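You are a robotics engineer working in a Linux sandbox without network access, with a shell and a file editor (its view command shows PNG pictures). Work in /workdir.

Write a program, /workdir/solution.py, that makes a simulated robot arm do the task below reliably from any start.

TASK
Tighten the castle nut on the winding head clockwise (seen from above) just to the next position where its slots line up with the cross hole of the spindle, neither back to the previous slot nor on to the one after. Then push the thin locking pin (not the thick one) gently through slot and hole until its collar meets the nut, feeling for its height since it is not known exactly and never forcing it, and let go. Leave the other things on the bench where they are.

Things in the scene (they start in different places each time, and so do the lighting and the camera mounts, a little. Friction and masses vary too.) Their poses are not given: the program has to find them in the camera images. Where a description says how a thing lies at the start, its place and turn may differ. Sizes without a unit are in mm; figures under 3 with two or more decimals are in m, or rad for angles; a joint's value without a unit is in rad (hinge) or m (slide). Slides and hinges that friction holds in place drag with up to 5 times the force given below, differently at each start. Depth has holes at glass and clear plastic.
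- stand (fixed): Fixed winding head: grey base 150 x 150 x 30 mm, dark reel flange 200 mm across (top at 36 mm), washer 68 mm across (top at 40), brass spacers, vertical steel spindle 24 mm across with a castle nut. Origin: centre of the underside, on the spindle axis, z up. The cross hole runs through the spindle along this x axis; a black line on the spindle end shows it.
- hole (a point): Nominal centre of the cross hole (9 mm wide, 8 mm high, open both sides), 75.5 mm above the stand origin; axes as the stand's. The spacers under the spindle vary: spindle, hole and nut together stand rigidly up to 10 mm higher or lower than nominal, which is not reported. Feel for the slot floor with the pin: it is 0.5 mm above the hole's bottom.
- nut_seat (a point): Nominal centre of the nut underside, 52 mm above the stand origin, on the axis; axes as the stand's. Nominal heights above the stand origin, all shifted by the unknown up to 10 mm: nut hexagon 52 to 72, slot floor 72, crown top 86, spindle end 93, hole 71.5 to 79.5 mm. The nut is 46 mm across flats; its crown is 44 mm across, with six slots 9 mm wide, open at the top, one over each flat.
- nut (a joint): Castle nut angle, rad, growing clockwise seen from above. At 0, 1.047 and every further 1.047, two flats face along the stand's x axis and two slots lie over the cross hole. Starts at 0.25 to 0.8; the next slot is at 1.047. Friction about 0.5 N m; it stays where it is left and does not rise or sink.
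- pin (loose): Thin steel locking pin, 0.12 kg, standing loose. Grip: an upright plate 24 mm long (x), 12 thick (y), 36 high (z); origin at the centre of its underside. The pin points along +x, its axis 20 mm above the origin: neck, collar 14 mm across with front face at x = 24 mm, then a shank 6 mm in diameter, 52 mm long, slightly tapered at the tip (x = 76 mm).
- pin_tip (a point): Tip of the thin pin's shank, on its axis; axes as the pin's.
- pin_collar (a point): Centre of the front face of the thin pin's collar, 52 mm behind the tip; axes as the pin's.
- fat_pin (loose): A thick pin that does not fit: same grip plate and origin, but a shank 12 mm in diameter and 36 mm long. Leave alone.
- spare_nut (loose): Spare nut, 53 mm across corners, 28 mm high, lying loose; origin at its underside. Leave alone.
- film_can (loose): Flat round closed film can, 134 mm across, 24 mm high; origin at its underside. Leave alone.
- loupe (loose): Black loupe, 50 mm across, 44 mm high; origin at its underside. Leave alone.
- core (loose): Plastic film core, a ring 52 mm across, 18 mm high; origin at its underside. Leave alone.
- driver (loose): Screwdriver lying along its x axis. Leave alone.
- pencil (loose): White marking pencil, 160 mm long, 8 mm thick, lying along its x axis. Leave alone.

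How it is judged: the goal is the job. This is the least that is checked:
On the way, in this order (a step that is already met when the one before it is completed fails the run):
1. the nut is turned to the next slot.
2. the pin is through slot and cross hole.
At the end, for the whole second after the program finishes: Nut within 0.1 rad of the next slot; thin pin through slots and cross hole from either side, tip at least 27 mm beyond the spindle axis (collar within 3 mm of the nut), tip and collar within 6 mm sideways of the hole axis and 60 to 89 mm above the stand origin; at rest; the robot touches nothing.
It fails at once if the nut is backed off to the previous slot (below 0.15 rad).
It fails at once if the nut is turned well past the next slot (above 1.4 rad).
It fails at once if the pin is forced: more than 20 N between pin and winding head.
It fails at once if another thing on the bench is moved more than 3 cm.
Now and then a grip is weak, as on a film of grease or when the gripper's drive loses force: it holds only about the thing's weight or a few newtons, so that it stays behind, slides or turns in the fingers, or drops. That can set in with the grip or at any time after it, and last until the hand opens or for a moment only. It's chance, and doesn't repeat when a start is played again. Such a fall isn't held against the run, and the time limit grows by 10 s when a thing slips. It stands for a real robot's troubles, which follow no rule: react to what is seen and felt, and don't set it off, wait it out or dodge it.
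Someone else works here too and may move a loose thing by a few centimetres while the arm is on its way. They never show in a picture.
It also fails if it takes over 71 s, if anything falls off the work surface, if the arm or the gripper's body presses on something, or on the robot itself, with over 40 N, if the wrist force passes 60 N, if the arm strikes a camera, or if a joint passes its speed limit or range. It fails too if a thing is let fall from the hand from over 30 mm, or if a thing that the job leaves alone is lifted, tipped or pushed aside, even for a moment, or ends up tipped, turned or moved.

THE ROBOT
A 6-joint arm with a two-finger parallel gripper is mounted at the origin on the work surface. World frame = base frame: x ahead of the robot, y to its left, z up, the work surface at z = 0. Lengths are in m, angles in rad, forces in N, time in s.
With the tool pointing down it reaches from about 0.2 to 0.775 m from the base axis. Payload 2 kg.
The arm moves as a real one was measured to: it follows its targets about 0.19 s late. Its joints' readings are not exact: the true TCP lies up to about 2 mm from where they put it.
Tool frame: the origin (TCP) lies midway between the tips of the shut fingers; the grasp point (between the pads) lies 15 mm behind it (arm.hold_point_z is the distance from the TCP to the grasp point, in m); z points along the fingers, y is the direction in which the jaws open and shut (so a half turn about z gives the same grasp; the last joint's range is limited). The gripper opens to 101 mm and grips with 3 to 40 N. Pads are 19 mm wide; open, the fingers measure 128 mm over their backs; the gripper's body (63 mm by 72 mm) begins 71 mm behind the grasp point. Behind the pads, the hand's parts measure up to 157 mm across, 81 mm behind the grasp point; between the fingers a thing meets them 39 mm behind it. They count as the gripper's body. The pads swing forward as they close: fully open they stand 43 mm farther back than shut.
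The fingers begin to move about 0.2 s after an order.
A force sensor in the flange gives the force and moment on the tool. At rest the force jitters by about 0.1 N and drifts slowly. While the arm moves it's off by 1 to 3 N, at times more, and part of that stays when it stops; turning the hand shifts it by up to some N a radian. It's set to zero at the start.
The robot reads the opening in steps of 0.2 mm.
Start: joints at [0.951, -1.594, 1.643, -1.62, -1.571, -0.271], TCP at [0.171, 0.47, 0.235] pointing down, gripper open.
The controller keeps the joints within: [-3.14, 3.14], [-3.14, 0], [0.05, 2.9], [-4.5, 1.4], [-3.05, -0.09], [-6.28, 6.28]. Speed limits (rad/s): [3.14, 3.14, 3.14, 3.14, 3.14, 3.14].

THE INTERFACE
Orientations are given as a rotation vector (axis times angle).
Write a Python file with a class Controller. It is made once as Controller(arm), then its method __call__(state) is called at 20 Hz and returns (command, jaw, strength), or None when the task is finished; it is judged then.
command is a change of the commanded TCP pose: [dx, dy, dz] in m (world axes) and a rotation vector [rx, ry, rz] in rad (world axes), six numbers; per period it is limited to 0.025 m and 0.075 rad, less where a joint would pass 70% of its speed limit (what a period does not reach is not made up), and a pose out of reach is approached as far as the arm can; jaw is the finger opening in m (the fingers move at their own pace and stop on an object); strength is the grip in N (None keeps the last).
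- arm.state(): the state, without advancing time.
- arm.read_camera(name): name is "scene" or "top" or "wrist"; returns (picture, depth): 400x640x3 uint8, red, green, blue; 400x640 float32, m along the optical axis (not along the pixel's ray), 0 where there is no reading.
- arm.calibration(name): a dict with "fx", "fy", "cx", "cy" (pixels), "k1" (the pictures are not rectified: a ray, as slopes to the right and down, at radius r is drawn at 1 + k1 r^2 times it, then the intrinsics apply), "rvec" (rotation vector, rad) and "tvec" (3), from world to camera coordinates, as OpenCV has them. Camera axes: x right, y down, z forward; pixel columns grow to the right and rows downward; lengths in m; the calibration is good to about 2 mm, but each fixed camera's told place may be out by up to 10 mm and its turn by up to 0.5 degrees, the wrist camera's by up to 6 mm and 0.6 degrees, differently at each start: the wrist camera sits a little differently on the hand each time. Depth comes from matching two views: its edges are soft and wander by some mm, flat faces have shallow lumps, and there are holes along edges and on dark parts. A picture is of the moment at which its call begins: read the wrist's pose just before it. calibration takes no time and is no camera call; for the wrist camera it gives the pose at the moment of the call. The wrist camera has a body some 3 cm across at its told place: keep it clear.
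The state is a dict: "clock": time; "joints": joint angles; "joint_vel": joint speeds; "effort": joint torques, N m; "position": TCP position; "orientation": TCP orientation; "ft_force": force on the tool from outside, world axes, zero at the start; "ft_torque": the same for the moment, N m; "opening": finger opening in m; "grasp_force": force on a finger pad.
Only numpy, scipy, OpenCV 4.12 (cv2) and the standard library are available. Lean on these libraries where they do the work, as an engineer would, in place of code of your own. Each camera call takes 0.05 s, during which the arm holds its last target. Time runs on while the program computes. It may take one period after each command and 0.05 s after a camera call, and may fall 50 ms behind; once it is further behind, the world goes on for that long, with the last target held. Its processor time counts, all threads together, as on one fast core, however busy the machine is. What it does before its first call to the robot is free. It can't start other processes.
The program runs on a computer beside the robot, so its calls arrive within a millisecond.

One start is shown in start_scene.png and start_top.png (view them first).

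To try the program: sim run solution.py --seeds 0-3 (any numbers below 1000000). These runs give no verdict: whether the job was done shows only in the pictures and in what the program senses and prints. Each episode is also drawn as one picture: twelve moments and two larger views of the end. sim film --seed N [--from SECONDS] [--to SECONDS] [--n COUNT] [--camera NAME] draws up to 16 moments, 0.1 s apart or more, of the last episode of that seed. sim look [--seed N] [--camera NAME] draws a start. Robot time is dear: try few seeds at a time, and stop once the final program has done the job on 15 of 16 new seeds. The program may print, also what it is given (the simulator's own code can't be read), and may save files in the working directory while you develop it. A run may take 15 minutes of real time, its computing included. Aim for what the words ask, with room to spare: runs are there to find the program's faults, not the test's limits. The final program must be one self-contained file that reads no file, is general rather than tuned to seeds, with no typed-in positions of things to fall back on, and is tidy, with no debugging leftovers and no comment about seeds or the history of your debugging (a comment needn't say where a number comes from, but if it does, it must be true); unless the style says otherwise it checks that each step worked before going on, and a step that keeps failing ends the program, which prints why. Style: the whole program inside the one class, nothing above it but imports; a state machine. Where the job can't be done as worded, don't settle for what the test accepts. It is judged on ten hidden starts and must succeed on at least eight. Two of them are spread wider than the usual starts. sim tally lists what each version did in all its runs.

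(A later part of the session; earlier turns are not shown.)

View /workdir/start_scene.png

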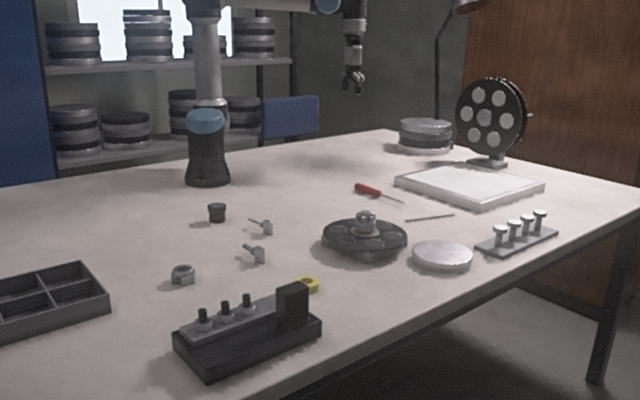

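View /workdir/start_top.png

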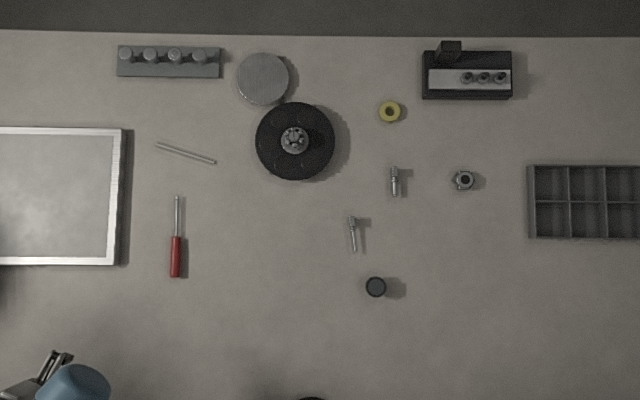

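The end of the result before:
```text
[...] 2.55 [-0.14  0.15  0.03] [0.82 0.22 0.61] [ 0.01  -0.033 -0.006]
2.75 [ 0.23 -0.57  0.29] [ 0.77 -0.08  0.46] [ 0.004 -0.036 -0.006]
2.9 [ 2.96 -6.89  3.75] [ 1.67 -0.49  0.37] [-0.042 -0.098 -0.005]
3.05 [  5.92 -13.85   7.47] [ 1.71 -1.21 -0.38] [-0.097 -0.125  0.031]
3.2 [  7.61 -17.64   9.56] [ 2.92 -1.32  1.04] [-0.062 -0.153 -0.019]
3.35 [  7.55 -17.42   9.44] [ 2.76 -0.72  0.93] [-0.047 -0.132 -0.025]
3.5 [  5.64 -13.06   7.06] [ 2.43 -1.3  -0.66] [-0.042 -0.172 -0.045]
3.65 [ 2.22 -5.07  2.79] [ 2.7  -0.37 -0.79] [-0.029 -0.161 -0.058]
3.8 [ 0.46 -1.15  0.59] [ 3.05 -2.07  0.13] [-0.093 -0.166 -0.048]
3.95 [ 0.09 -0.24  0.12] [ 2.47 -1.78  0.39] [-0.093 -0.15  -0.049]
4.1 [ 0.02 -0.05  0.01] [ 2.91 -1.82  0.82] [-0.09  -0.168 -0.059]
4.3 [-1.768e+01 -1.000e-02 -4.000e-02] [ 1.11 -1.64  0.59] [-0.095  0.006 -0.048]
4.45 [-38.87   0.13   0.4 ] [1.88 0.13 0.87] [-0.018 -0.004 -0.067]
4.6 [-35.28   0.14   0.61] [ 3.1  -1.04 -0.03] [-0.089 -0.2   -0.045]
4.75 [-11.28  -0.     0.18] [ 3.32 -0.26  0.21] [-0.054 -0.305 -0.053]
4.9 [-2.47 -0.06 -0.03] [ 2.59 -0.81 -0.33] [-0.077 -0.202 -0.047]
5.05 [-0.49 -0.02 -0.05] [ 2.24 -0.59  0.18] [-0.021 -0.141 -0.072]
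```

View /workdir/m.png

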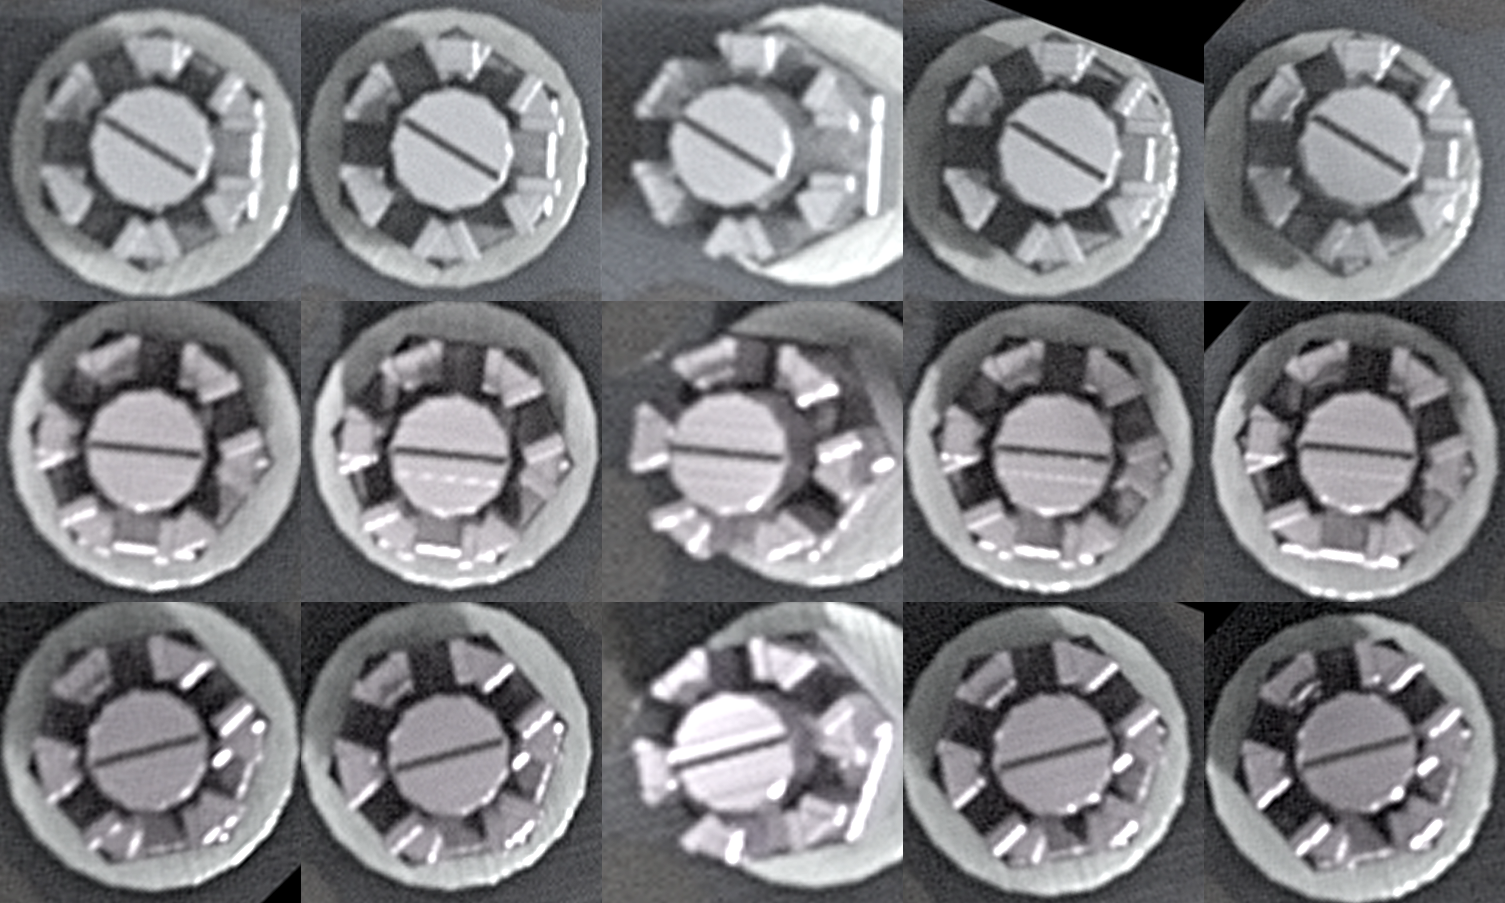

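```bash
cd /workdir; cat > vis.part <<'E'
    # ------------------------------------------------------------------ cameras

    def shoot(self, name="wrist"):
        """Take a picture; depth becomes points in camera axes (NaN where there is none)."""
        state, cal = self.arm.state(), self.arm.calibration(name)
        picture, depth = self.arm.read_camera(name)
        if name not in self.rays:
            v, u = np.mgrid[:depth.shape[0], :depth.shape[1]]
            drawn = np.dstack([(u - cal["cx"]) / cal["fx"], (v - cal["cy"]) / cal["fy"]])
            slope = drawn
            for _ in range(4):
                slope = drawn / (1 + cal["k1"] * (slope ** 2).sum(2, keepdims=True))
            self.rays[name] = np.dstack([slope, np.ones(depth.shape)]).astype(np.float32)
        turn = Rotation.from_rotvec(cal["rvec"]).inv()
        return dict(name=name, cal=cal, turn=turn, place=-turn.apply(cal["tvec"]),
                    tcp=state["position"], tool=Rotation.from_rotvec(state["orientation"]),
                    grey=cv2.cvtColor(picture, cv2.COLOR_RGB2GRAY).astype(np.float32),
                    points=(self.rays[name] * depth[..., None])[depth > 0])

    def camera_pose(self, shot, mount=None):
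        """Camera-to-world matrix and place, with the wrist mount's error taken out."""
        if shot["name"] != "wrist":
            return shot["turn"].as_matrix(), shot["place"]
        mount = self.mount if mount is None else mount
        return ((shot["turn"] * Rotation.from_rotvec(mount[:3])).as_matrix(),
                shot["place"] + shot["turn"].apply(mount[3:]))

    def cloud(self, shot):
        turn, place = self.camera_pose(shot)
        return shot["points"] @ turn.T.astype(np.float32) + place.astype(np.float32)

    def brightness(self, shot, points):
        """Grey values of the picture at world points (any shape, last axis xyz)."""
        turn, place = self.camera_pose(shot)
        cal, q = shot["cal"], (points - place) @ turn
        slope = q[..., :2] / q[..., 2:]
        slope = slope * (1 + cal["k1"] * (slope ** 2).sum(-1, keepdims=True))
        pixel = [slope[..., 1] * cal["fy"] + cal["cy"], slope[..., 0] * cal["fx"] + cal["cx"]]
        return ndimage.map_coordinates(shot["grey"], pixel, order=1, mode="nearest")

    @staticmethod
    def bench_plane(points):
        """The work surface as z = a x + b y + c."""
        p = points[::11].astype(float)
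        design = np.c_[p[:, :2], np.ones(len(p))]
        plane = np.zeros(3)
        for band in (0.02, 0.008, 0.004, 0.0025):
            near = np.abs(p[:, 2] - design @ plane) < band
            plane = np.linalg.lstsq(design[near], p[near, 2], rcond=None)[0]
        return plane

    def height_map(self, points, centre, half, cell):
        """Heights over the bench on a square grid (rows y, columns x), and its corner."""
        plane = self.bench_plane(points)
        corner, size = np.asarray(centre[:2]) - half, int(2 * half / cell) + 1
        height = points[:, 2] - points[:, :2] @ plane[:2] - plane[2]
        index = np.rint((points[:, :2] - corner) / cell).astype(int)
        keep = (index >= 0).all(1) & (index < size).all(1) & (height > -0.02) & (height < 0.115)
        grid = np.full((size, size), -1.0, np.float32)
        np.maximum.at(grid, (index[keep, 1], index[keep, 0]), height[keep].astype(np.float32))
        gap, nearest = ndimage.distance_transform_edt(grid < -0.5, return_indices=True)
        return np.where(gap < 1.5, grid[tuple(nearest)], 0).astype(np.float32), corner

    # ------------------------------------------------------------------ seeing the winding head

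    def locate_stand(self, points):
        """Rough axis of the winding head: a 200 mm disc with a tall nut in the middle."""
        cell = 0.004
        grid, corner = self.height_map(points, (0.25, 0.0), 0.75, cell)
        r = np.hypot(*np.mgrid[-29:30, -29:30]) * cell
        model = np.select([r < 0.022, r < 0.1], [0.08, 0.036], 0).astype(np.float32)
        score = cv2.matchTemplate(grid, model, cv2.TM_CCOEFF_NORMED)
        score[cv2.matchTemplate(grid, model, cv2.TM_SQDIFF) > 0.5 * (model ** 2).sum()] = 0
        _, best, _, at = cv2.minMaxLoc(score)
        return corner + (np.array(at) + 29) * cell if best > 0.6 else None

    def see_nut(self, shot, guess):
        """Centre of the spindle end and the headings of the cross hole and of a slot, or None."""
        cloud = self.cloud(shot)
        near = cloud[(np.hypot(*(cloud[:, :2] - guess[:2]).T) < 0.04)
                     & (cloud[:, 2] > 0.05) & (cloud[:, 2] < 0.112)].astype(float)
        if len(near) < 800:
            return None
        top = np.percentile(near[:, 2], 93)
        centre = np.median(near[np.abs(near[:, 2] - top) < 0.0025], axis=0)
        for _ in range(2):
            r = np.hypot(*(near[:, :2] - centre[:2]).T)
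            end = (r < 0.014) & (np.abs(near[:, 2] - centre[2]) < 0.003)
            if (end & (r < 0.009)).sum() < 100:
                return None
            centre = np.r_[near[end, :2].mean(0), np.median(near[end & (r < 0.009), 2])]

        # The rim of the spindle end: the circle across which the picture darkens most.
        spokes = self.heading(np.linspace(0, 2 * np.pi, 48, endpoint=False))
        for step in (0.0004, 0.0001):
            shifts = np.mgrid[-6:7, -6:7, 0:1].reshape(3, -1).T * step
            inner, outer = (self.brightness(shot, centre + shifts[:, None] + radius * spokes)
                            for radius in (0.0112, 0.0125))
            contrast = np.clip((inner - outer) / (inner + outer + 10), -0.05, 0.3)
            centre = centre + shifts[contrast.sum(1).argmax()]

        # The black line: the darkest chord through about the centre.
        along = np.linspace(-0.0095, 0.0095, 30)[:, None]
        hole, side = np.pi / 2, 0.0
        for turns, sides in ((np.linspace(-1.57, 1.57, 64), np.linspace(-12e-4, 12e-4, 7)),
                             (np.linspace(-0.06, 0.06, 25), np.linspace(-5e-4, 5e-4, 11))):
            a, s = (g.ravel() for g in np.meshgrid(hole + turns, side + sides))
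            across = self.heading(a + np.pi / 2)[:, None]
            chord = centre + along * self.heading(a)[:, None] + s[:, None, None] * across
            line, left, right = (
                sum(self.brightness(shot, chord + (d + e) * across) for e in (-4e-4, 0, 4e-4))
                for d in (0, 0.0018, -0.0018))
            darkness = (1 - line / (np.minimum(left, right) + 1)).mean(1)
            hole, side = a[darkness.argmax()], s[darkness.argmax()]
        if darkness.max() < 0.12:
            return None
        centre = centre + side * self.heading(hole + np.pi / 2)

        # The slots: roughly from the six teeth in the depth, then from their edges in the picture.
        crown = centre - [0, 0, self.CROWN_BELOW_END]
        offset = near - crown
        r = np.hypot(offset[:, 0], offset[:, 1])
        teeth = offset[(r > 0.0145) & (r < 0.023) & (np.abs(offset[:, 2]) < 0.002)]
        if len(teeth) < 100:
            return None
        rough = np.angle(-np.exp(6j * np.arctan2(teeth[:, 1], teeth[:, 0])).sum()) / 6
        tries = rough + np.linspace(-0.08, 0.08, 41)
        a = (tries[:, None] + np.arange(6) * self.PITCH)[..., None]
        middle = crown + np.linspace(0.0145, 0.0205, 10)[:, None] * self.heading(a)
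        across, score = self.heading(a + np.pi / 2), 0
        for sign in (1, -1):
            tooth, floor = (self.brightness(shot, middle + sign * d * across).mean(2)
                            for d in (0.0051, 0.0039))
            score = score + np.clip((tooth - floor) / (tooth + floor + 10), -0.05, 0.3).sum(1)
        slot = tries[ndimage.gaussian_filter1d(score, 2).argmax()]
        return dict(centre=centre, hole=hole, slot=slot, rough=rough, side=side, dark=darkness.max())

    def calibrate(self, shot, centre):
        """Refit the wrist camera's mount so that all views agree on the spindle and the bench."""
        turn, place = self.camera_pose(shot)
        plane = self.bench_plane(self.cloud(shot))
        xy = centre[:2] + np.array([[0, 0], [0.15, 0], [-0.15, 0], [0, 0.15], [0, -0.15]])
        bench = np.c_[xy, xy @ plane[:2] + plane[2]]
        self.sightings.append((shot, (np.vstack([centre, bench]) - place) @ turn))

        def misfit(x):
            parts = [x[:6] * 0.03, x[9:] * 0.05]
            for view, seen in self.sightings:
                turn, place = self.camera_pose(view, x[:6])
                p = seen @ turn.T + place
                parts += [p[0] - x[6:9], p[1:, 2] - (p[1:, :2] - x[6:8]) @ x[9:]]
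            return np.concatenate(parts) * 1000

        fit = least_squares(misfit, np.r_[self.mount, centre, 0, 0], x_scale=0.01)
        self.mount, self.spindle = fit.x[:6], fit.x[6:9]
        self.res = fit.fun

    @staticmethod
    def heading(angle):
        """Level unit vector(s) at an angle from the world's x axis."""
        angle = np.asarray(angle, float)
        return np.stack([np.cos(angle), np.sin(angle), np.zeros_like(angle)], -1)

    @staticmethod
    def wrap(angle, period=2 * np.pi):
        return (angle + period / 2) % period - period / 2

    # ------------------------------------------------------------------ seeing the pin

    def pin_model(self, kind, yaw, cell, blur):
        """Height picture of a pin seen from above, and the patch in which to compare it."""
        n = int(0.058 / cell)
        v, u = np.mgrid[-n:n + 1, -n:n + 1] * cell
        x = u * np.cos(yaw) + v * np.sin(yaw) + self.PIN_MIDDLE
        y = np.abs(v * np.cos(yaw) - u * np.sin(yaw))
        half, top, axis = (0.018, 0.013, 0.006) if kind == "lying" else (0.006, 0.036, 0.02)
        tip, radius = (0.06, 0.006) if kind == "thick" else (self.PIN_TIP, 0.003)
        parts = [(-0.012, 0.012, half, top), (0.02, 0.024, 0.007, axis + 0.006),
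                 (0.012, 0.02, 0.004, axis + 0.003), (0.024, tip, radius, axis + 0.8 * radius)]
        model = np.zeros_like(x)
        for start, stop, width, height in parts:
            cover = (np.clip((np.minimum(x - start, stop - x)) / cell + 0.7, 0, 1)
                     * np.clip((width - y) / cell + 0.7, 0, 1))
            model = np.maximum(model, height * cover)
        patch = (x > -0.02) & (x < 0.086) & (y < np.where(x < 0.02, half + 0.008, 0.013))
        return (ndimage.gaussian_filter(model, blur / cell).astype(np.float32),
                patch.astype(np.float32))

    def match_pins(self, points, centre, half, cell, blur, turns, kinds):
        """Pin-shaped things near a place, best first: (misfit, kind, origin xy, yaw)."""
        grid, corner = self.height_map(points, centre, half, cell)
        v, u = np.mgrid[:len(grid), :len(grid)] * cell
        on_flange = np.hypot(u + corner[0] - self.spindle[0], v + corner[1] - self.spindle[1]) < 0.1
        grid = np.maximum(grid - self.FLANGE_TOP * on_flange, 0).astype(np.float32)
        poses = [(kind, yaw) for kind in kinds for yaw in np.arange(turns) * 2 * np.pi / turns]
        misfit = []
        for kind, yaw in poses:
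            model, patch = self.pin_model(kind, yaw, cell, blur)
            energy = (patch * model ** 2).sum()
            misfit.append(1 + (cv2.matchTemplate(grid ** 2, patch, cv2.TM_CCORR)
                               - 2 * cv2.matchTemplate(grid, patch * model, cv2.TM_CCORR)) / energy)
        misfit = np.array(misfit)
        best = misfit.min(0)
        peaks = (best == ndimage.minimum_filter(best, int(0.05 / cell))) & (best < 0.6)
        found = []
        for row, column in np.argwhere(peaks):
            kind, yaw = poses[misfit[:, row, column].argmin()]
            middle = corner + (np.array([column, row]) + len(model) // 2) * cell
            found.append((best[row, column], kind, middle - self.PIN_MIDDLE * self.heading(yaw)[:2], yaw))
        return sorted(found, key=lambda f: f[0])
E
cat > head.part <<'E'
import cv2,pickle,time
import numpy as np
from scipy import ndimage
from scipy.optimize import least_squares
from scipy.spatial.transform import Rotation
class V:
    PITCH=np.pi/3;CROWN_BELOW_END=.007;PIN_MIDDLE=.032;PIN_TIP=.076;FLANGE_TOP=.036
    def __init__(s): s.rays={};s.mount=np.zeros(6);s.sightings=[]
    def load(s,d,name='wrist'):
        class A:
            def state(_):return d['st']
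            def calibration(_,n):return d['c']
            def read_camera(_,n):return d['im'],d['dep']
        s.arm=A();return s.shoot(name)
E
cat head.part vis.part > vv.py; cat > t1.py <<'E'
from vv import *
np.set_printoptions(precision=4,suppress=True,linewidth=150)
cv2.setNumThreads(1)
for f in ['6271','5513','5677']:
    sh,log=pickle.load(open('p1_%s.pkl'%f,'rb'));v=V()
    t=time.time();P=v.cloud(v.load(sh[0],'top'));v.spindle=g=v.locate_stand(P);print(f,g,time.time()-t)
    t=time.time()
    for m in v.match_pins(P,(.35,0),.62,.004,.004,18,['standing'])[:5]:print('  ',m)
    print(time.time()-t)
    for d in sh[1:6]:
        s=v.load(d);t=time.time();n=v.see_nut(s,g);t1=time.time()
        if n is None: print(None);continue
        v.calibrate(s,n['centre']);print({k:np.round(x,4) for k,x in n.items()},'%.3f %.3f'%(t1-t,time.time()-t1))
    print(v.mount,v.spindle);print(v.res[8:].reshape(-1,8).round(2))
    for d in sh[6:]:
        s=v.load(d);t=time.time();c=s['tcp'][:2]+[-.07,0]
        print(v.match_pins(v.cloud(s),c,.17,.002,.001,48,['standing','lying','thick'])[:4],time.time()-t)
E
python3 t1.py | sed 's/np.float[0-9]*//g'
```

```text
6271 [0.632 0.19 ] 0.07233047485351562
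   ((0.17853081), 'standing', array([ 0.4825, -0.2606]), (2.443460952792061))
   ((0.22988558), 'standing', array([ 0.4775, -0.2554]), (5.585053606381854))
   ((0.27053452), 'standing', array([ 0.618, -0.168]), (3.141592653589793))
   ((0.29740185), 'standing', array([ 0.586, -0.168]), (3.141592653589793))
   ((0.30452514), 'standing', array([ 0.614, -0.168]), (0.0))
0.04939699172973633
{'centre': array([0.6323, 0.1766, 0.0894]), 'hole': (0.5441), 'slot': (0.0619), 'rough': (0.0579), 'side': (-0.0003), 'dark': (0.4487)} 0.024 0.007
{'centre': array([0.6346, 0.1784, 0.089 ]), 'hole': (0.5441), 'slot': (0.06), 'rough': (0.052), 'side': (0.0001), 'dark': (0.5013)} 0.027 0.009
{'centre': array([0.6369, 0.1752, 0.089 ]), 'hole': (0.5391), 'slot': (0.0578), 'rough': (0.0578), 'side': (0.0003), 'dark': (0.432)} 0.025 0.009
{'centre': array([0.6362, 0.1752, 0.0889]), 'hole': (0.5391), 'slot': (0.0586), 'rough': (0.0506), 'side': (-0.0003), 'dark': (0.5402)} 0.024 0.009
{'centre': array([0.6366, 0.1747, 0.0892]), 'hole': (0.5391), 'slot': (0.0609), 'rough': (0.0569), 'side': (-0.0003), 'dark': (0.5119)} 0.024 0.010
[ 0.0038 -0.0002  0.0039  0.0037 -0.0008 -0.0002] [0.6363 0.1749 0.0891]
[[ 0.06  0.1   0.16  0.18  0.19  0.17  0.22  0.14]
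 [-0.39 -0.02  0.03 -0.04 -0.04 -0.03 -0.02 -0.05]
 [ 0.41 -0.04 -0.1   0.05  0.07  0.03  0.08  0.03]
 [-0.18  0.08 -0.15 -0.19 -0.2  -0.19 -0.2  -0.18]
 [ 0.1  -0.13  0.05 -0.   -0.02  0.02 -0.05  0.04]]
[((0.23363948), 'standing', array([ 0.4894, -0.2754]), (2.4870941840919194)), ((0.25112498), 'thick', array([ 0.62  , -0.1819]), (3.141592653589793)), ((0.5255679), 'standing', array([ 0.412 , -0.1039]), (4.71238898038469))] 0.10651612281799316
[((0.17820174), 'thick', array([ 0.6279, -0.184 ]), (3.141592653589793))] 0.11476922035217285
[((0.30953747), 'standing', array([ 0.4899, -0.272 ]), (2.6179938779914944))] 0.10580635070800781
5513 [0.548 0.094] 0.055765390396118164
   ((0.2041477), 'standing', array([ 0.6681, -0.2309]), (2.792526803190927))
   ((0.28024912), 'standing', array([ 0.45, -0.2 ]), (3.141592653589793))
   ((0.28426653), 'standing', array([ 0.4436, -0.2005]), (4.537856055185257))
   ((0.3069176), 'standing', array([ 0.738, -0.196]), (0.0))
   ((0.31208307), 'standing', array([ 0.7356, -0.1965]), (4.537856055185257))
0.050719261169433594
{'centre': array([0.5478, 0.0973, 0.086 ]), 'hole': (0.1005), 'slot': (-0.3878), 'rough': (-0.3918), 'side': (-0.0002), 'dark': (0.4567)} 0.024 0.007
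{'centre': array([0.548 , 0.0956, 0.0847]), 'hole': (0.1005), 'slot': (-0.381), 'rough': (-0.393), 'side': (0.0), 'dark': (0.4709)} 0.023 0.008
{'centre': array([0.547 , 0.0968, 0.0848]), 'hole': (0.1005), 'slot': (-0.3884), 'rough': (-0.3844), 'side': (0.0), 'dark': (0.4398)} 0.023 0.009
{'centre': array([0.5469, 0.0965, 0.0845]), 'hole': (0.0955), 'slot': (-0.3992), 'rough': (-0.3952), 'side': (-0.0005), 'dark': (0.4648)} 0.026 0.010
{'centre': array([0.5467, 0.0963, 0.0847]), 'hole': (0.0955), 'slot': (-0.3995), 'rough': (-0.3795), 'side': (-0.0002), 'dark': (0.4805)} 0.025 0.010
[ 0.0039  0.0019  0.004  -0.001   0.0016  0.0017] [0.5465 0.0966 0.0848]
[[ 0.27 -0.    0.23  0.16  0.19  0.13  0.17  0.14]
 [-0.22  0.15  0.03  0.02  0.01  0.02  0.03  0.01]
 [ 0.04 -0.03  0.    0.05  0.07  0.04  0.07  0.04]
 [-0.12  0.07 -0.21 -0.18 -0.23 -0.13 -0.18 -0.19]
 [ 0.03 -0.19 -0.05 -0.05 -0.05 -0.05 -0.08 -0.02]]
[((0.089650154), 'thick', array([ 0.4898, -0.1877]), (3.272492347489368)), ((0.48001683), 'standing', array([ 0.6209, -0.1922]), (2.8797932657906435))] 0.10364341735839844
[((0.4198228), 'thick', array([ 0.6328, -0.1983]), (2.8797932657906435))] 0.1087503433227539
[((0.2819171), 'thick', array([ 0.4859, -0.1878]), (3.272492347489368))] 0.1104738712310791
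5677 [0.568 0.206] 0.06333518028259277
   ((0.2473808), 'standing', array([ 0.4321, -0.2731]), (3.490658503988659))
   ((0.26949465), 'standing', array([ 0.5905, -0.1514]), (3.8397243543875246))
   ((0.27084392), 'standing', array([ 0.8276, -0.1315]), (1.7453292519943295))
   ((0.29435796), 'standing', array([ 0.83  , -0.1203]), (4.1887902047863905))
   ((0.3129083), 'standing', array([ 0.5625, -0.1754]), (3.8397243543875246))
0.04780721664428711
{'centre': array([0.5735, 0.2061, 0.0798]), 'hole': (2.8866), 'slot': (0.327), 'rough': (0.327), 'side': (-0.0002), 'dark': (0.4321)} 0.026 0.008
{'centre': array([0.573 , 0.2022, 0.0839]), 'hole': (2.8866), 'slot': (0.3298), 'rough': (0.3218), 'side': (-0.0004), 'dark': (0.4419)} 0.025 0.008
{'centre': array([0.5688, 0.2042, 0.0842]), 'hole': (2.8816), 'slot': (0.3253), 'rough': (0.3493), 'side': (-0.0001), 'dark': (0.4784)} 0.024 0.008
{'centre': array([0.5678, 0.2046, 0.0839]), 'hole': (2.8816), 'slot': (0.3368), 'rough': (0.3208), 'side': (0.0001), 'dark': (0.44)} 0.024 0.010
{'centre': array([0.5686, 0.2042, 0.0841]), 'hole': (2.8816), 'slot': (0.3313), 'rough': (0.3273), 'side': (0.0001), 'dark': (0.4231)} 0.028 0.010
[ 0.0008 -0.0036  0.0012 -0.0019  0.0063 -0.002 ] [0.5684 0.2046 0.0841]
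[[-0.04 -0.03  0.1   0.15  0.17  0.12  0.18  0.11]
 [-0.02  0.07 -0.08 -0.01 -0.02 -0.01 -0.   -0.02]
 [ 0.31 -0.03  0.11  0.07  0.1   0.03  0.09  0.05]
 [-0.35  0.18 -0.13 -0.18 -0.22 -0.15 -0.2  -0.17]
 [ 0.1  -0.19 -0.   -0.01 -0.05  0.02 -0.04  0.01]]
[((0.23374027), 'thick', array([ 0.5954, -0.1545]), (3.796091123087667)), ((0.3483845), 'standing', array([ 0.4376, -0.2737]), (3.5342917352885173)), ((0.49526376), 'thick', array([ 0.4225, -0.2802]), (0.39269908169872414))] 0.1060175895690918
[((0.1522519), 'thick', array([ 0.5932, -0.1545]), (3.796091123087667))] 0.10782575607299805
[((0.30431813), 'thick', array([ 0.4379, -0.274 ]), (3.665191429188092))] 0.1175696849822998
```

```bash
cd /workdir; cat > t2.py <<'E'
from vv import *
rows=[]
for f,items in [('6271',[(6,(.4894,-.2754),2.487),(8,(.4899,-.272),2.6),(7,(.6279,-.184),3.14)]),('5677',[(6,(.4376,-.2737),3.53),(8,(.4379,-.274),3.6),(7,(.5932,-.1545),3.8)])]:
    sh,log=pickle.load(open('p1_%s.pkl'%f,'rb'));v=V();r=[];r2=[]
    for i,o,y in items:
        s=v.load(sh[i]);P=v.cloud(s);pl=v.bench_plane(P);h=P[:,2]-P[:,:2]@pl[:2]-pl[2]
        q=(P[:,:2]-o)@np.array([[np.cos(y),-np.sin(y)],[np.sin(y),np.cos(y)]])
        im=np.zeros((400,500,3),'u1');m=(abs(q[:,1])<.024)&(q[:,0]>-.025)&(q[:,0]<.099)
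        col=cv2.applyColorMap(np.clip(h[m]/.04*255,0,255).astype('u1')[:,None],cv2.COLORMAP_TURBO)[:,0]
        for (x,yy),z,c in zip(q[m],h[m],col):
            cv2.circle(im,(int(100+x*4000),int(100+yy*4000)),2,c.tolist(),-1);cv2.circle(im,(int(100+x*4000),int(380-z*4000)),1,c.tolist(),-1)
        r.append(im)
        X,Y=np.meshgrid((np.arange(500)-100)/4000,(np.arange(200)-100)/4000)
        W=np.r_[o,.02+pl[2]]+X[...,None]*v.heading(y)+Y[...,None]*v.heading(y+np.pi/2)
        r2.append(np.dstack([np.clip(v.brightness(s,W)*1.5,0,255).astype('u1')]*3))
    rows+=[np.hstack(r),np.hstack(r2)]
cv2.imwrite('m.png',np.vstack(rows))
E
python3 t2.py
```

View /workdir/m.png

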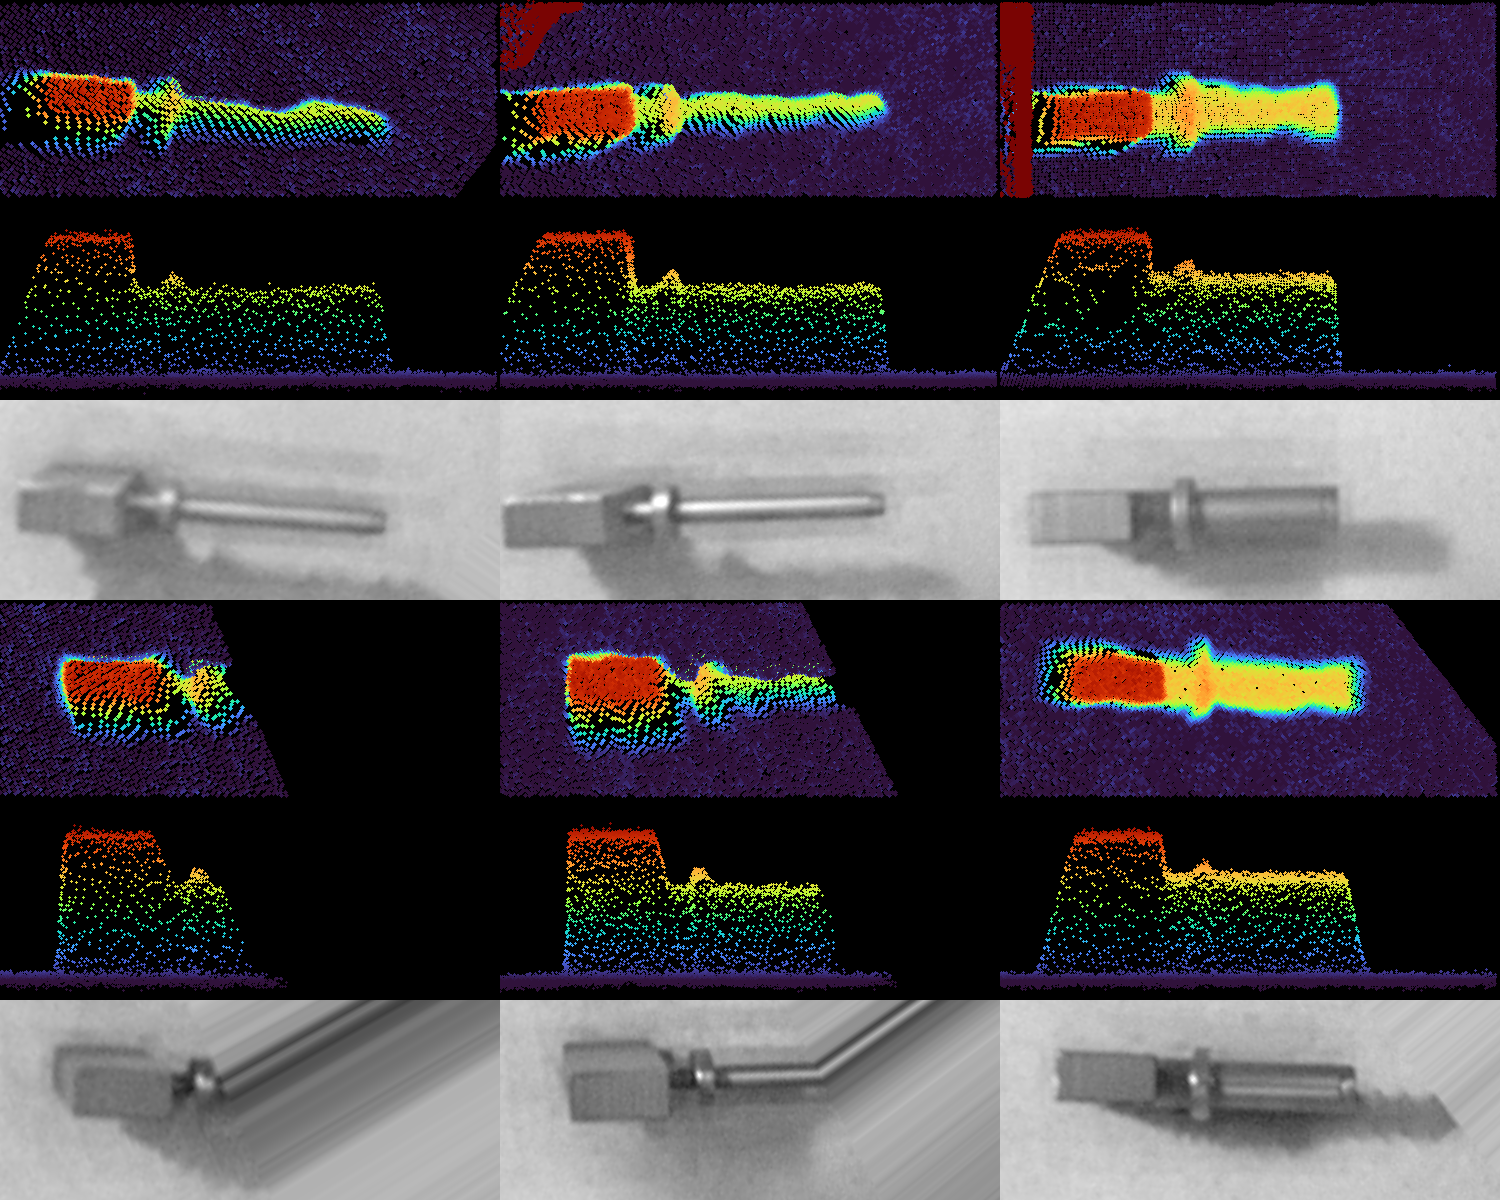

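```bash
cd /workdir; python3 - <<'E'
s=open('vis.part').read()
s=s.replace('''        grid = np.full((size, size), -1.0, np.float32)
        np.maximum.at(grid, (index[keep, 1], index[keep, 0]), height[keep].astype(np.float32))
        gap, nearest = ndimage.distance_transform_edt(grid < -0.5, return_indices=True)
''','''        flat = index[keep, 1] * size + index[keep, 0]
        count, total = (np.bincount(flat, w, size * size).reshape(size, size)
                        for w in (None, height[keep]))
        grid = total / np.maximum(count, 1)
        gap, nearest = ndimage.distance_transform_edt(count == 0, return_indices=True)
''')
s=s.replace('''        tip, radius = (0.06, 0.006) if kind == "thick" else (self.PIN_TIP, 0.003)
''','').replace("(0.024, tip, radius, axis + 0.8 * radius)","(0.024, self.PIN_TIP, 0.003, axis + 0.002)").replace("+ 0.7, 0, 1)","+ 0.5, 0, 1)")
s=s.replace(", rough=rough, side=side, dark=darkness.max()","").replace("        self.res = fit.fun\n","")
s=s.replace("blur, turns, kinds)","blur, turns)").replace("for kind in kinds for yaw in",'for kind in ("standing", "lying")\n                 for yaw in')
s+='''
    def gauge_pin(self, points, kind, origin, yaw):
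        """Measure a matched thing. The thin pin's pose, or None if it is something else."""
        plane = self.bench_plane(points)
        p = points[np.hypot(*(points[:, :2] - origin).T) < 0.11].astype(float)
        support = self.FLANGE_TOP * (np.linalg.norm(origin - self.spindle[:2]) < 0.1)
        height = p[:, 2] - p[:, :2] @ plane[:2] - plane[2] - support
        standing = kind == "standing"
        low, plate_low, high, half = ((0.017, 0.031, 0.041, 0.012) if standing
                                      else (0.0055, 0.009, 0.018, 0.026))
        keep = (height > low) & (height < high)
        p, height = p[keep, :2], height[keep]
        for _ in range(3):
            axes = self.heading([yaw, yaw + np.pi / 2])[:, :2]
            x, y = axes @ (p - origin).T
            plate = (x > -0.022) & (x < 0.016) & (np.abs(y) < half) & (height > plate_low)
            shank = (x > 0.03) & (x < 0.095) & (np.abs(y) < 0.009)
            if plate.sum() < 60 or shank.sum() < 40:
                return None
            on_axis = shank | (plate & standing)
            slope, offset = np.polyfit(x[on_axis], y[on_axis], 1)
            rear, tip = np.percentile(x[plate], 2), np.percentile(x[shank], 99)
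            origin = origin + [rear + 0.012, offset] @ axes
            yaw += np.arctan(slope)
        width = np.sqrt(12) * np.std(y[shank] - slope * x[shank])
        self.note("gauge", kind, origin, yaw, tip - rear, width)
        if not 0.08 < tip - rear < 0.096 or width > 0.009:
            return None
        origin = origin + (np.mean(y[plate]) - offset) * axes[1]
        return dict(origin=np.r_[origin, support], yaw=yaw, standing=standing)

    def see_resting_pin(self, centre, half):
        """Look for the thin pin on the bench or the flange around a place."""
        points = self.cloud(self.shoot())
        for _, kind, origin, yaw in self.match_pins(points, centre, half, 0.002, 0.001, 40)[:5]:
            pin = self.gauge_pin(points, kind, origin, yaw)
            if pin:
                return pin
        return None

    def see_held_pin(self):
        """Tip and direction of the held pin's shank in tool axes, or None."""
        shot = self.shoot()
        cloud = self.cloud(shot)
        cloud = cloud[(cloud[:, 2] > 0.05) & ((np.hypot(*(cloud[:, :2] - self.spindle[:2]).T) > 0.029)
                                              | (cloud[:, 2] > self.spindle[2] + 0.004))]
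        p = shot["tool"].inv().apply(cloud - shot["tcp"])
        p = p[(p[:, 0] > 0.027) & (p[:, 0] < 0.1) & (np.abs(p[:, 1]) < 0.012)
              & (p[:, 2] > -0.06) & (p[:, 2] < 0.05)]
        ridge = []
        for x in np.arange(0.028, 0.1, 0.002):
            q = p[np.abs(p[:, 0] - x) < 0.001]
            if len(q) >= 10:
                top = np.percentile(q[:, 2], 12)
                ridge.append((x, q[q[:, 2] < top + 0.002, 1].mean(), top))
        if len(ridge) < 12:
            return None
        x, y, z = np.array(ridge).T
        slope, offset = stats.siegelslopes(z, x)
        on_line = np.abs(z - slope * x - offset) < 0.001
        if on_line.sum() < 12:
            return None
        slope, offset = np.polyfit(x[on_line], z[on_line], 1)
        shank = p[(np.abs(p[:, 2] - slope * p[:, 0] - offset - 0.001) < 0.0025)]
        end = np.percentile(shank[:, 0], 99.5)
        side = np.mean(y[on_line])
        depth = offset + slope * end + self.SHANK_RADIUS * np.hypot(1, slope)
        direction = np.array([1, 0, slope]) / np.hypot(1, slope)
        self.note("held", np.array([end, side, depth]), slope, on_line.sum())
        return np.array([end, 0.0 if self.pin["standing"] else side, depth]), direction
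'''
open('vis.part','w').write(s)
E
cat > main.part <<'E'
import cv2
import numpy as np
from scipy import ndimage, stats
from scipy.optimize import least_squares
from scipy.spatial.transform import Rotation


class Controller:
    PERIOD = 0.05
    PITCH = np.pi / 3
    FLANGE_TOP = 0.036
    CROWN_BELOW_END = 0.007
    FLOOR_BELOW_END = 0.021
    SEAT_BELOW_END = 0.041
    PIN_TIP = 0.076
    PIN_MIDDLE = 0.032
    SHANK_RADIUS = 0.003

    def __init__(self, arm):
        cv2.setNumThreads(1)
        self.arm = arm
        self.rays, self.sightings, self.mount = {}, [], np.zeros(6)
        self.jaw, self.strength = 0.1, 40
        self.name, self.steps = "survey", None
        self.pose = None
        self.remaining = None

    def note(self, *a):
        pass

    def __call__(self, state):
        self.state = state
        if self.pose is None:
            self.pose = self.measured_pose()
        before = self.pose.copy()
        while self.name:
            self.steps = self.steps or getattr(self, self.name)()
            try:
                next(self.steps)
            except StopIteration as end:
                self.name, self.steps = end.value, None
                self.note("->", self.name)
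                continue
            turn = self.rotation(self.pose) * self.rotation(before).inv()
            return np.r_[self.pose[:3] - before[:3], turn.as_rotvec()], self.jaw, self.strength
        return None

    def survey(self):
        points = self.cloud(self.shoot("top"))
        self.spindle = np.r_[self.locate_stand(points), 0.093]
        self.candidates = self.match_pins(points, (0.3, 0), 0.6, 0.004, 0.004, 18)
        self.note(self.spindle, self.candidates[:3])
        yield
        return "inspect"

    def inspect(self):
        yaw = self.pose[3]
        views = []
        for back, yaw in ((0.0, 1.3), (0.075, 0.3), (0, -0.4)):
            yield from self.move(self.spindle[:2] - back * self.heading(yaw)[:2], self.spindle[2] + 0.03, yaw)
            shot = self.shoot()
            nut = self.see_nut(shot, self.spindle)
            self.calibrate(shot, nut["centre"])
            self.note(nut, self.spindle, self.mount)
        self.hole = self.wrap(nut["hole"], np.pi)
        self.slot = nut["slot"]
        self.remaining = (nut["slot"] - nut["hole"]) % self.PITCH
        return "turn"

    def turn(self):
        yaw = self.pose[3] + self.wrap(self.slot + self.PITCH / 2 - self.pose[3], self.PITCH)
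        self.jaw = 0.072
        yield from self.move(self.spindle, self.pose[2], yaw, settle=False)
        yield from self.move(self.spindle, self.spindle[2] - self.SEAT_BELOW_END - 0.003, yaw)
        zero = yield from self.rest_force()
        self.jaw = 0.03
        for _ in range(24):
            self.give_way(zero)
            yield
        self.note("gripped", self.state["opening"], self.remaining)
        n = int(abs(self.remaining) / 0.02) + 1
        for _ in range(n):
            self.pose[3] -= self.remaining / n
            self.give_way(zero)
            yield
        for _ in range(14):
            self.give_way(zero)
            yield
        self.jaw = 0.072
        yield from self.wait(0.7)
        yield from self.move(self.pose, self.spindle[2] + 0.02, self.pose[3], settle=False)
        yield from self.move(self.spindle - 0.075 * self.heading(self.pose[3]), self.spindle[2] + 0.02, self.pose[3])
        shot = self.shoot()
        nut = self.see_nut(shot, self.spindle)
        self.calibrate(shot, nut["centre"])
        self.remaining = self.remaining / 2 + self.wrap(nut["slot"] - nut["hole"] - self.remaining / 2, self.PITCH)
        self.slot = nut["slot"]
        self.note(nut, self.spindle, self.mount, "remaining", self.remaining)
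        return "turn" if abs(self.remaining) > 0.03 else "find"

    def find(self):
        _, _, origin, yaw = self.candidates.pop(0)
        middle = origin + self.PIN_MIDDLE * self.heading(yaw)[:2]
        yaw = self.hole + self.wrap(yaw - self.hole)
        self.jaw = 0.034
        yield from self.move(middle - 0.045 * self.heading(yaw)[:2], 0.125, yaw)
        self.pin = self.see_resting_pin(middle, 0.17)
        return "pick" if self.pin else "find"

    def pick(self):
        for k in range(2):
            yaw = self.pose[3] + self.wrap(self.pin["yaw"] - self.pose[3])
            grip = self.pin["origin"] + 0.0025 * self.heading(yaw)
            if k == 0:
                yield from self.move(grip, 0.055, yaw)
                self.pin = self.see_resting_pin(grip + 0.03 * self.heading(yaw), 0.11)
        yield from self.move(grip, 0.006, yaw)
        self.shoot()
        self.jaw = 0.0
        yield from self.wait(1.0)
        yield from self.move(grip, self.spindle[2] + 0.02, yaw)
        self.tip, self.direction = self.see_held_pin()
        return "align"

    def place_tip(self, along, height):
        pitch = -np.arctan2(self.direction[2], self.direction[0])
        pose = np.r_[self.spindle[:2] + along * self.heading(self.hole)[:2], height, self.hole, pitch]
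        pose[:3] -= self.rotation(pose).apply(self.tip)
        return pose

    def align(self):
        yield from self.go(self.place_tip(-0.04, self.spindle[2] + 0.03), settle=False)
        yield from self.go(self.place_tip(-0.036, self.spindle[2] + 0.0))
        shot = self.shoot()
        nut = self.see_nut(shot, self.spindle)
        self.note(nut, self.spindle)
        self.spindle = nut["centre"]
        self.hole += self.wrap(nut["hole"] - self.hole, np.pi)
        self.tip, self.direction = self.see_held_pin()
        self.see_held_pin()
        floor = self.spindle[2] - self.FLOOR_BELOW_END + self.SHANK_RADIUS
        yield from self.go(self.place_tip(-0.0155, self.spindle[2]), settle=False)
        yield from self.go(self.place_tip(-0.0155, floor + 0.003), speed=0.02)
        self.shoot()
        start = self.pose[2]
        hit = yield from self.creep(np.array([0, 0, -1.0]), 0.006, 0.002, 1.5)
        self.note("floor", hit, self.state["position"][2] - start + 0.003)
        self.pose[2] += 0.0008
        yield from self.wait(0.5)
        self.shoot()
        hit = yield from self.creep(self.heading(self.hole), 0.041, 0.01, 5)
        self.note("push", hit)
        hit = yield from self.creep(self.heading(self.hole), 0.008, 0.003, 4)
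        self.note("seat", hit, (self.state["position"] + self.rotation(self.pose).apply(self.tip) - self.spindle) @ self.heading(self.hole))
        yield from self.wait(0.4)
        self.shoot()
        self.jaw = 0.034
        yield from self.wait(0.8)
        yield from self.move(self.pose, self.spindle[2] + 0.03, self.pose[3])
        self.shoot()
        return None

    # ------------------------------------------------------------------ moving and feeling

    @staticmethod
    def rotation(pose):
        return Rotation.from_euler("ZYX", [pose[3], pose[4], np.pi])

    def measured_pose(self):
        yaw, pitch, _ = Rotation.from_rotvec(self.state["orientation"]).as_euler("ZYX")
        if self.pose is not None:
            yaw = self.pose[3] + self.wrap(yaw - self.pose[3])
        return np.r_[self.state["position"], yaw, pitch]

    def wait(self, seconds):
        for _ in range(round(seconds / self.PERIOD)):
            yield

    def move(self, xy, z, yaw, **how):
        return (yield from self.go(np.r_[xy[:2], z, yaw, 0], **how))

    def go(self, goal, speed=0.3, settle=True):
        start = self.pose.copy()
        distance = np.linalg.norm(goal[:3] - start[:3])
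        seconds = max(distance / speed, np.linalg.norm(goal[3:] - start[3:]) / 0.95, 1.8 * np.sqrt(distance))
        n = int(seconds / self.PERIOD) + 1
        for u in np.arange(1, n + 1) / n:
            self.pose = start + u * u * (3 - 2 * u) * (goal - start)
            yield
        if settle:
            for _ in range(14):
                yield
                error = np.abs(self.measured_pose() - goal)
                if error[:3].max() < 0.0002 and error[3:].max() < 0.002:
                    break

    def rest_force(self):
        forces = []
        for _ in range(4):
            yield
            forces.append(self.state["ft_force"])
        return np.mean(forces, axis=0)

    def give_way(self, zero):
        force = self.state["ft_force"] - zero
        self.pose[:3] += np.clip((force - np.clip(force, -2, 2)) * 6e-6, -3e-4, 3e-4)

    def creep(self, direction, distance, speed, limit):
        zero = yield from self.rest_force()
        n = int(distance / speed / self.PERIOD) + 1
        for i in range(n + 5):
            if i < n:
                self.pose[:3] += direction * distance / n
            yield
            if (zero - self.state["ft_force"]) @ direction > limit:
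                self.pose[:3] += direction * ((self.state["position"] - self.pose[:3]) @ direction)
                return True
        return False

E
cat > dbg.part <<'E'


import pickle
_Base = Controller
class Controller(_Base):
    def __init__(s, arm):
        s.shots=[]; s.log=[]; s.notes=[]
        class A:
            def state(_): return arm.state()
            def calibration(_,n): return arm.calibration(n)
            def read_camera(_,n):
                st=arm.state(); c=arm.calibration(n); im,dep=arm.read_camera(n)
                s.shots.append(dict(tag=s.name,cam=n,st=st,c=c,im=im,dep=dep,mount=s.mount.copy(),spindle=getattr(s,'spindle',None),hole=getattr(s,'hole',None)))
                return im,dep
        np.set_printoptions(precision=4,suppress=True,linewidth=200,legacy='1.25')
        super().__init__(A())
    def note(s,*a):
        def f(x):
            if isinstance(x,(float,np.floating)): return round(float(x),4)
            if isinstance(x,dict): return {k:f(v) for k,v in x.items()}
            if isinstance(x,(list,tuple)): return [f(v) for v in x]
            return x
        print('%.1f'%s.state['clock'],*[str(f(x)).replace('array','') for x in a])
    def __call__(s,st):
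        try: r=super().__call__(st)
        except Exception:
            import traceback; print(traceback.format_exc()); r=None
        s.log.append((st,s.pose.copy(),s.name,s.jaw))
        if r is None or (st['clock']>69 and not hasattr(s,'saved')):
            s.saved=1
            k='logs/%d.pkl'%(int(s.shots[0]['c']['fx']*1e4)%100000); print(k)
            pickle.dump((s.shots,s.log),open(k,'wb'))
        return r
E
mkdir -p logs; cat main.part vis.part dbg.part > dev.py; sim run dev.py --seeds 1
```

```text
seed 1: ran (37.55 s, 0.25 s of it while the program computed)
  peaks (forces smoothed over 0.04 s; joint_speed as a share of its limit): {'wrist_N': 12.03, 'joint_speed': 0.6}
  printed:
    0.0 [0.632 0.19  0.093] [[0.1612, 'standing', ([ 0.4845, -0.2646]), 2.4435], [0.2413, 'standing', ([ 0.4755, -0.2554]), 5.5851], [0.2602, 'lying', ([ 0.78 , -0.136]), 0.0]]
    0.2 -> inspect
    2.5 {'centre': ([0.6331, 0.1744, 0.0897]), 'hole': 0.5491, 'slot': 0.0676} [0.6336 0.1746 0.0892] [ 0.0012  0.0018  0.0008 -0.     -0.0002  0.0004]
    4.1 {'centre': ([0.6337, 0.1778, 0.0888]), 'hole': 0.5491, 'slot': 0.0637} [0.6366 0.1761 0.0891] [ 0.0036  0.0016  0.0007  0.0026 -0.0017 -0.0005]
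    5.3 {'centre': ([0.6373, 0.1753, 0.0891]), 'hole': 0.5441, 'slot': 0.0569} [0.6365 0.1753 0.0891] [ 0.0036 -0.0006  0.0055  0.0033 -0.0011 -0.0003]
    5.3 -> turn
    7.9 gripped 0.045 0.56
    12.2 {'centre': ([0.6366, 0.175 , 0.0888]), 'hole': 0.5441, 'slot': -0.5012} [0.6364 0.1752 0.089 ] [ 0.004  -0.0009  0.0057  0.0034 -0.0008 -0.0002] remaining 0.0019
    12.2 -> find
    16.3 gauge standing [ 0.488  -0.2732] 2.5443 0.0854 0.005
    16.3 -> pick
    17.4 gauge standing [ 0.4879 -0.2727] 2.5599 0.0847 0.0046
    20.6 held [ 0.0701 -0.0001 -0.0135] 0.0055 22
    20.6 -> align
    23.6 {'centre': ([0.6357, 0.1751, 0.0894]), 'hole': 0.5441, 'slot': -0.4981} [0.6364 0.1752 0.089 ]
    23.6 held [ 0.0706  0.0001 -0.0137] -0.0031 22
    23.6 held [ 0.0705 -0.     -0.0138] -0.0031 22
    27.4 floor True -0.0007
    32.5 push False
    34.0 seat True 0.0285
    36.2 -> None
    logs/99874.pkl
seed 1 drawn, picture: /workdir/pics/film_5_1.png
1 run
```

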